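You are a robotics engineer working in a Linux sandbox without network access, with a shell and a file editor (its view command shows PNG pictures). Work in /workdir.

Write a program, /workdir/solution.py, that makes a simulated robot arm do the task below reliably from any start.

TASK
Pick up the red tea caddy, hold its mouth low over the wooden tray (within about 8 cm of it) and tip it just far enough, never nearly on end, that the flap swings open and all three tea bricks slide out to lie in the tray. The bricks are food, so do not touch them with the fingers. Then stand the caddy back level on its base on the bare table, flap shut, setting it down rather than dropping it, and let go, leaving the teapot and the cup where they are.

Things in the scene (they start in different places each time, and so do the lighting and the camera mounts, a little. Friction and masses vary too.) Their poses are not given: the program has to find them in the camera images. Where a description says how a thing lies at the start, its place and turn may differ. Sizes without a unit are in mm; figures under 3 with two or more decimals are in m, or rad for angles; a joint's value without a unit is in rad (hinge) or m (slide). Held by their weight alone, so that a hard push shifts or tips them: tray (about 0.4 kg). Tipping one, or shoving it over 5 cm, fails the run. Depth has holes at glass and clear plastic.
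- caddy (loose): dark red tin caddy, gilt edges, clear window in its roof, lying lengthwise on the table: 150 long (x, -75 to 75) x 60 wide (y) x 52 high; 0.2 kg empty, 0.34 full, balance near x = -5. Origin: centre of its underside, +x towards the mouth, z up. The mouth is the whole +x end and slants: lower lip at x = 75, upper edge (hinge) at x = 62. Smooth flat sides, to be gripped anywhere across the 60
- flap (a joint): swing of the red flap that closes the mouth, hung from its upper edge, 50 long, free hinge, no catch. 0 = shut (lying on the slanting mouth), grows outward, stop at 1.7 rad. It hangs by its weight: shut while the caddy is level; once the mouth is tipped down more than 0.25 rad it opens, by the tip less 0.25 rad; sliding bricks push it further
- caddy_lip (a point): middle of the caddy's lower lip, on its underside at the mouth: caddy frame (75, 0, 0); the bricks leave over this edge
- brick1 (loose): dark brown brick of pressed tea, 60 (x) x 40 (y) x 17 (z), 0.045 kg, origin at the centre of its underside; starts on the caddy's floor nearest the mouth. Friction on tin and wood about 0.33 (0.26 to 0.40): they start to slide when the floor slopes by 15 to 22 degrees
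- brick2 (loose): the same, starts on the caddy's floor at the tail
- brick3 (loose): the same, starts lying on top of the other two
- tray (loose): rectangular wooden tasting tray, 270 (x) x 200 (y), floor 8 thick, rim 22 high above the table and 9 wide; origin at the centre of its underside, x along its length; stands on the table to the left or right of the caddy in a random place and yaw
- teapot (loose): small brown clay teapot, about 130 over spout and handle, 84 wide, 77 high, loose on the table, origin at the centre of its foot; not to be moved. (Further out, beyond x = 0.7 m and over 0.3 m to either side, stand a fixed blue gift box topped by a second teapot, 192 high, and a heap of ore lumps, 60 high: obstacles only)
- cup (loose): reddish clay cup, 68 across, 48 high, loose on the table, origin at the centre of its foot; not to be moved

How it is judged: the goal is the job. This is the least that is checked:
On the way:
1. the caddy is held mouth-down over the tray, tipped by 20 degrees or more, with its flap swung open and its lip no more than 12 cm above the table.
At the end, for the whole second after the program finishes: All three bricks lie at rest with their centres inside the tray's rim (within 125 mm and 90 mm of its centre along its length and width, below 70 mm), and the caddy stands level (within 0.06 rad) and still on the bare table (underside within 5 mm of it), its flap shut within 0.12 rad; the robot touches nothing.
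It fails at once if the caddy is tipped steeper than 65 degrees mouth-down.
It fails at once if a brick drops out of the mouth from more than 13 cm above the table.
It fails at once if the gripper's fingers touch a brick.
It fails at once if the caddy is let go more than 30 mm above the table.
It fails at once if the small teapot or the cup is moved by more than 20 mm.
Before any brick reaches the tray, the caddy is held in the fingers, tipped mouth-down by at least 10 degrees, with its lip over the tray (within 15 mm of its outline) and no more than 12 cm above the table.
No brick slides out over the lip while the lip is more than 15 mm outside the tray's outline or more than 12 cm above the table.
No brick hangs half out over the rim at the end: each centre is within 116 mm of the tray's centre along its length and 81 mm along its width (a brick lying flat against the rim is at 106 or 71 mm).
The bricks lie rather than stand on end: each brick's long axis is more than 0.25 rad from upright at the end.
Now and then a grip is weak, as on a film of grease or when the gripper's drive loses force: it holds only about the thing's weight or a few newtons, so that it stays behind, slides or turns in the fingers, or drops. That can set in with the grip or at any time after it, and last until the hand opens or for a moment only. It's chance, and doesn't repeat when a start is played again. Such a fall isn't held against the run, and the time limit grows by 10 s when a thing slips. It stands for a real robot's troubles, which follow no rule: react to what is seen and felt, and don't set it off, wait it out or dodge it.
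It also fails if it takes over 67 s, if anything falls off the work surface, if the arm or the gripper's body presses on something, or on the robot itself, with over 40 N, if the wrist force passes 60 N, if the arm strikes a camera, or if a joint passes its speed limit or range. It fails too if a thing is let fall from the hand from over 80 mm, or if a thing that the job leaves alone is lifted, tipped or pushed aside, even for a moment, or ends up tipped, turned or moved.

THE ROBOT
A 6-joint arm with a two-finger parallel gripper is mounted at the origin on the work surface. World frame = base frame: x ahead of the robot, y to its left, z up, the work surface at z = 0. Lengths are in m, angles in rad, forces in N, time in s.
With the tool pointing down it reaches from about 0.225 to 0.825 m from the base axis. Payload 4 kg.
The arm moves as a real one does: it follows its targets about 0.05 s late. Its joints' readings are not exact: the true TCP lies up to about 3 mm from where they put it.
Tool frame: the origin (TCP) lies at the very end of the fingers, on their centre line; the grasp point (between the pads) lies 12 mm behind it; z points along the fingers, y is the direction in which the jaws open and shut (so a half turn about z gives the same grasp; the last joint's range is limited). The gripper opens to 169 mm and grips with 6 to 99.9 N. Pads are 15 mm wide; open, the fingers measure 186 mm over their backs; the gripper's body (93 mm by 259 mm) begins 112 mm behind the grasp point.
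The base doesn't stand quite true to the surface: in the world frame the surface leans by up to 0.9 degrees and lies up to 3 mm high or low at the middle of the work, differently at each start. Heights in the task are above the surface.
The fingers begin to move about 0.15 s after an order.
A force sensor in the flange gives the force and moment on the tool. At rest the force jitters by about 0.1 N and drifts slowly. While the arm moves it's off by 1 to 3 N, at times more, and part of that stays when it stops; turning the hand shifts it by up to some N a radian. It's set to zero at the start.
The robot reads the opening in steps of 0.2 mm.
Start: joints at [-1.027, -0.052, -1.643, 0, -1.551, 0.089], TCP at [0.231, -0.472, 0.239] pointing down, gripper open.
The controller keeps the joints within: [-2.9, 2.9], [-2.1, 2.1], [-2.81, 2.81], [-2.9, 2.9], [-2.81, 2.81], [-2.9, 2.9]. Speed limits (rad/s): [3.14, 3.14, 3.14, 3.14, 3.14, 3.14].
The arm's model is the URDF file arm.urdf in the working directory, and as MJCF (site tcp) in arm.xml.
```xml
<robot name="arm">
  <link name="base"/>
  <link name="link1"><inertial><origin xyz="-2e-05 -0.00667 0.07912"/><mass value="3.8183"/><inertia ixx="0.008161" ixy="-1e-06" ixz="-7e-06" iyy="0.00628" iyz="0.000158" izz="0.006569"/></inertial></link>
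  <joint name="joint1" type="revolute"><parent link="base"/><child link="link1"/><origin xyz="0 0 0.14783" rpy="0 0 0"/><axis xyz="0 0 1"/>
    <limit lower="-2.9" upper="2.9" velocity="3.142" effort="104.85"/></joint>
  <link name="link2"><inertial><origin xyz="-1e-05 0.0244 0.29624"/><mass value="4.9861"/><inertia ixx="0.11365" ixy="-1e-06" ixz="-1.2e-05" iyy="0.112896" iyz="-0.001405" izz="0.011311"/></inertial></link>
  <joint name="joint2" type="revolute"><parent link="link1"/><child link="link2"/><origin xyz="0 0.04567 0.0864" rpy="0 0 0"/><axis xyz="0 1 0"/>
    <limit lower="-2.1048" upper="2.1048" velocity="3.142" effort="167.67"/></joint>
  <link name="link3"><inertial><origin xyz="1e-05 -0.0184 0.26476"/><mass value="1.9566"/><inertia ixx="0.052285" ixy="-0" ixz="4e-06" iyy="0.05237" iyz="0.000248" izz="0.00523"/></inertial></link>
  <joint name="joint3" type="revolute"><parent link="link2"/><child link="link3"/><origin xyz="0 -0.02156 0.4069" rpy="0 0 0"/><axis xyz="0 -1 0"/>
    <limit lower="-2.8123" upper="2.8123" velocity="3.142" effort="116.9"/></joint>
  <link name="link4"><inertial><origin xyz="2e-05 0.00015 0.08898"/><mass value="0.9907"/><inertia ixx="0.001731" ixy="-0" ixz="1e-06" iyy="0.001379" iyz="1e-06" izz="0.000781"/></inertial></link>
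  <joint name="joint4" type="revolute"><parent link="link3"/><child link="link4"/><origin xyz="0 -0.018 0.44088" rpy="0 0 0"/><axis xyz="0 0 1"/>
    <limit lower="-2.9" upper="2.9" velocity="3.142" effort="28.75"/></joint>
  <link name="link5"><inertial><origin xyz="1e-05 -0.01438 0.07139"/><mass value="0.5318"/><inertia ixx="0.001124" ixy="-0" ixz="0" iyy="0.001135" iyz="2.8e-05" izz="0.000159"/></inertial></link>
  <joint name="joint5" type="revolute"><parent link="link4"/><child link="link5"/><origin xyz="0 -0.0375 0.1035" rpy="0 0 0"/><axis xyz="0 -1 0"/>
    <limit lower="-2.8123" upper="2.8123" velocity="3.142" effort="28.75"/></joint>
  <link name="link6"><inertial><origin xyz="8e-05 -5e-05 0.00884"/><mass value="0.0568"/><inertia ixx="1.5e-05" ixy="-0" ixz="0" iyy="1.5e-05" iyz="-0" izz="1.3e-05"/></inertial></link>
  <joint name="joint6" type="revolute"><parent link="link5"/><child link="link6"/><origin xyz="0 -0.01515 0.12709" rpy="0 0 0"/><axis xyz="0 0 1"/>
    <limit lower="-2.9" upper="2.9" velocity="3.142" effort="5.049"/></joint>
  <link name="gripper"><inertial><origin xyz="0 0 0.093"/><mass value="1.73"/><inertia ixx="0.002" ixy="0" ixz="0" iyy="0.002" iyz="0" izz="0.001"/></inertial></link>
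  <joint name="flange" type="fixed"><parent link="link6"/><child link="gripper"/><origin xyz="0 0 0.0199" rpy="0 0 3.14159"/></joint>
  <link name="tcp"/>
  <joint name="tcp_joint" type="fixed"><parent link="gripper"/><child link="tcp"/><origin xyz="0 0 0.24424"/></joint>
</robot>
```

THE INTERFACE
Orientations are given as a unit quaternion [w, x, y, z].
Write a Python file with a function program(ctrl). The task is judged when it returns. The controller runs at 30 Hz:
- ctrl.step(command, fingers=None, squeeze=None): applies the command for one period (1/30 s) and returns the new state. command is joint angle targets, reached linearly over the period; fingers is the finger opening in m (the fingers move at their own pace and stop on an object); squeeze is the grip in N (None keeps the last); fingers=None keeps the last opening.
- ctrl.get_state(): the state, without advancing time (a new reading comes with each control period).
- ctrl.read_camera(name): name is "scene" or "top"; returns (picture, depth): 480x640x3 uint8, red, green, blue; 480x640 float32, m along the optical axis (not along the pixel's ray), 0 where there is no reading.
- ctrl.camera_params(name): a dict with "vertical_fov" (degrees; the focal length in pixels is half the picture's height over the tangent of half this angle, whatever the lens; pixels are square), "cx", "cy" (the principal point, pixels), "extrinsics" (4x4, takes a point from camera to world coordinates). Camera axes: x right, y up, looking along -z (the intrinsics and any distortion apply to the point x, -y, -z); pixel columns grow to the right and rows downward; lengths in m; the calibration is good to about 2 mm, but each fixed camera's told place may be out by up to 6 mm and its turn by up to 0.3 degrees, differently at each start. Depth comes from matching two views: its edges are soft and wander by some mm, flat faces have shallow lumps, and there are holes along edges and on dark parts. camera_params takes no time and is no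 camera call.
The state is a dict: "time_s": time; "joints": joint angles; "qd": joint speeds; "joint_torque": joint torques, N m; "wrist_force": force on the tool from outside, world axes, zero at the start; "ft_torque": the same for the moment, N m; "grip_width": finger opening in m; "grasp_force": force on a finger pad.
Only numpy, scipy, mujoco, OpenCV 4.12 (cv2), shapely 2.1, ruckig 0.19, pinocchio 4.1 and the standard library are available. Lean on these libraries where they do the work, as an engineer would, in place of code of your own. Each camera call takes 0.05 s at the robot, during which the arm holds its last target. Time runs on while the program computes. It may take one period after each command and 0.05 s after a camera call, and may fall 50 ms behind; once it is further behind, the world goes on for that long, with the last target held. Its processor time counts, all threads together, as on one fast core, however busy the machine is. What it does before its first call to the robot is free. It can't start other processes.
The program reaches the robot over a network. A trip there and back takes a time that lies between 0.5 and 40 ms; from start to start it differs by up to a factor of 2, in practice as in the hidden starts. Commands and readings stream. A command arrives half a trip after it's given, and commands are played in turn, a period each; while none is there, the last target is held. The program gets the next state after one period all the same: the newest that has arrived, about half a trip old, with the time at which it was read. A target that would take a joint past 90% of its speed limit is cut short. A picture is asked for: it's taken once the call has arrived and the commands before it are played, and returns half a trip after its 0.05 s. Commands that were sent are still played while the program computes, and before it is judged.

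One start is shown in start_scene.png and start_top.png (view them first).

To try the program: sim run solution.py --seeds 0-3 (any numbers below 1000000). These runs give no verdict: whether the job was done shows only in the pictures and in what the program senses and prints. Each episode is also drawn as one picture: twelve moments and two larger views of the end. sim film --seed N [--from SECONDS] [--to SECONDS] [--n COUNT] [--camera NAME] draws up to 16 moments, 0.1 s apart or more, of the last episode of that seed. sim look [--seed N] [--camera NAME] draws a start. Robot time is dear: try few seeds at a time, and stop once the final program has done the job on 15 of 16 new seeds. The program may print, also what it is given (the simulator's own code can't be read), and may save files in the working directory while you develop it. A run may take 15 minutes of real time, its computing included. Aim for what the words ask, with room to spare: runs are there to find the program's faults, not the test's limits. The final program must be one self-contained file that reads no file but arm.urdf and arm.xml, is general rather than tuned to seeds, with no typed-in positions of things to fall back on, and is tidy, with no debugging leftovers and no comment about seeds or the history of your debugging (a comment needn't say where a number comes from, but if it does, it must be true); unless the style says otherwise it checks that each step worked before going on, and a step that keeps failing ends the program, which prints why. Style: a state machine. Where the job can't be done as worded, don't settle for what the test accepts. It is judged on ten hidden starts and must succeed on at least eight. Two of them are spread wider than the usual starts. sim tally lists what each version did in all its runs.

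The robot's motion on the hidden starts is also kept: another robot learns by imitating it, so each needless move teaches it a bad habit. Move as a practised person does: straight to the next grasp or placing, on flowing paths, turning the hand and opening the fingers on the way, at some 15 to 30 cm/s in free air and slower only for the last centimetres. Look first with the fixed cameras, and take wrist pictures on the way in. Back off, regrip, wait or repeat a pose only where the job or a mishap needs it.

View /workdir/start_scene.png

View /workdir/start_top.png

```bash
cd /workdir; ls -la; cat arm.xml; sim --help; sim run --help; nproc
```

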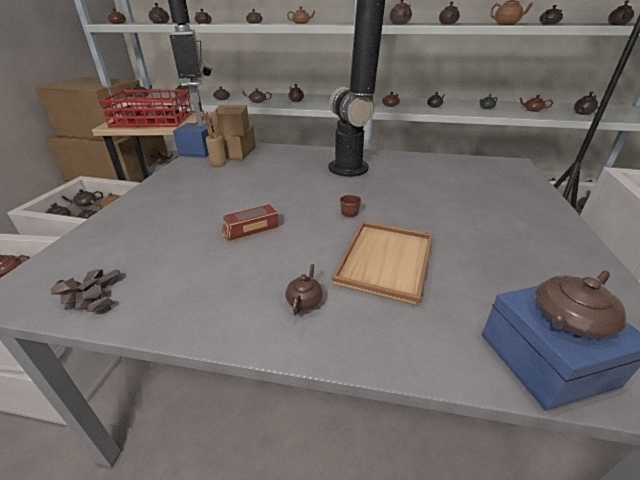

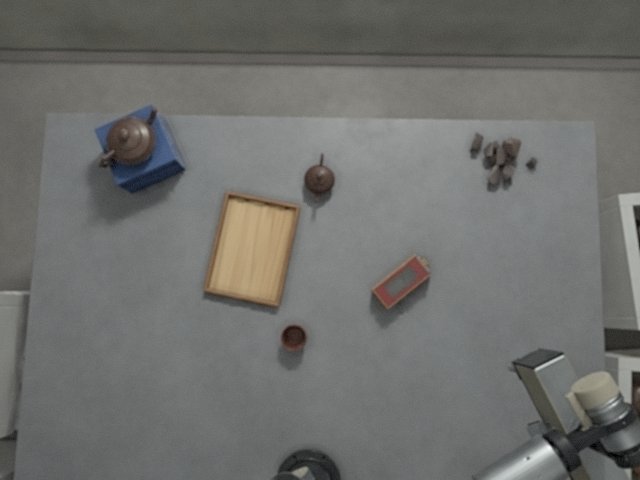

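```text
total 796
drwxr-xr-x  3 agent agent   4096 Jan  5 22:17 .
drwxr-xr-x 23 root  root    4096 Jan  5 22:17 ..
-rw-r--r--  1 agent agent   3042 Jan  1  1970 arm.urdf
-rw-r--r--  1 agent agent   2086 Jan  1  1970 arm.xml
drwxr-xr-x  2 agent agent   4096 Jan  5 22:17 pics
-rw-r--r--  1 agent agent 425062 Jan  1  1970 start_scene.png
-rw-r--r--  1 agent agent 366589 Jan  1  1970 start_top.png
<mujoco model="arm">
  <compiler angle="radian" eulerseq="XYZ"/>
  <worldbody>
    <body name="link1" pos="0 0 0.14783" euler="0 0 0">
      <joint name="joint1" axis="0 0 1" range="-2.9 2.9" armature="0.595"/>
      <inertial pos="-2e-05 -0.00667 0.07912" mass="3.8183" fullinertia="0.008161 0.00628 0.006569 -1e-06 -7e-06 0.000158"/>
      <body name="link2" pos="0 0.04567 0.0864" euler="0 0 0">
        <joint name="joint2" axis="0 1 0" range="-2.1048 2.1048" armature="1.03"/>
        <inertial pos="-1e-05 0.0244 0.29624" mass="4.9861" fullinertia="0.11365 0.112896 0.011311 -1e-06 -1.2e-05 -0.001405"/>
        <body name="link3" pos="0 -0.02156 0.4069" euler="0 0 0">
          <joint name="joint3" axis="0 -1 0" range="-2.8123 2.8123" armature="0.488"/>
          <inertial pos="1e-05 -0.0184 0.26476" mass="1.9566" fullinertia="0.052285 0.05237 0.00523 -0 4e-06 0.000248"/>
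          <body name="link4" pos="0 -0.018 0.44088" euler="0 0 0">
            <joint name="joint4" axis="0 0 1" range="-2.9 2.9" armature="0.0502"/>
            <inertial pos="2e-05 0.00015 0.08898" mass="0.9907" fullinertia="0.001731 0.001379 0.000781 -0 1e-06 1e-06"/>
            <body name="link5" pos="0 -0.0375 0.1035" euler="0 0 0">
              <joint name="joint5" axis="0 -1 0" range="-2.8123 2.8123" armature="0.0492"/>
              <inertial pos="1e-05 -0.01438 0.07139" mass="0.5318" fullinertia="0.001124 0.001135 0.000159 -0 0 2.8e-05"/>
              <body name="link6" pos="0 -0.01515 0.12709" euler="0 0 0">
                <joint name="joint6" axis="0 0 1" range="-2.9 2.9" armature="0.00808"/>
                <inertial pos="8e-05 -5e-05 0.00884" mass="0.0568" fullinertia="1.5e-05 1.5e-05 1.3e-05 -0 0 -0"/>
                <body name="gripper" pos="0 0 0.0199" euler="0 0 3.14159">
                  <inertial pos="0 0 0.093" mass="1.73" diaginertia="0.002 0.002 0.001"/>
                  <site name="tcp" pos="0 0 0.24424"/>
                </body>
              </body>
            </body>
          </body>
        </body>
      </body>
    </body>
  </worldbody>
</mujoco>usage: sim [-h] {run,look,film,tally} ...

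positional arguments:
  {run,look,film,tally}

options:
  -h, --help            show this help message and exit
usage: sim run [-h] [--seeds SEEDS] [--film] program

positional arguments:
  program

options:
  -h, --help     show this help message and exit
  --seeds SEEDS
  --film
4
```

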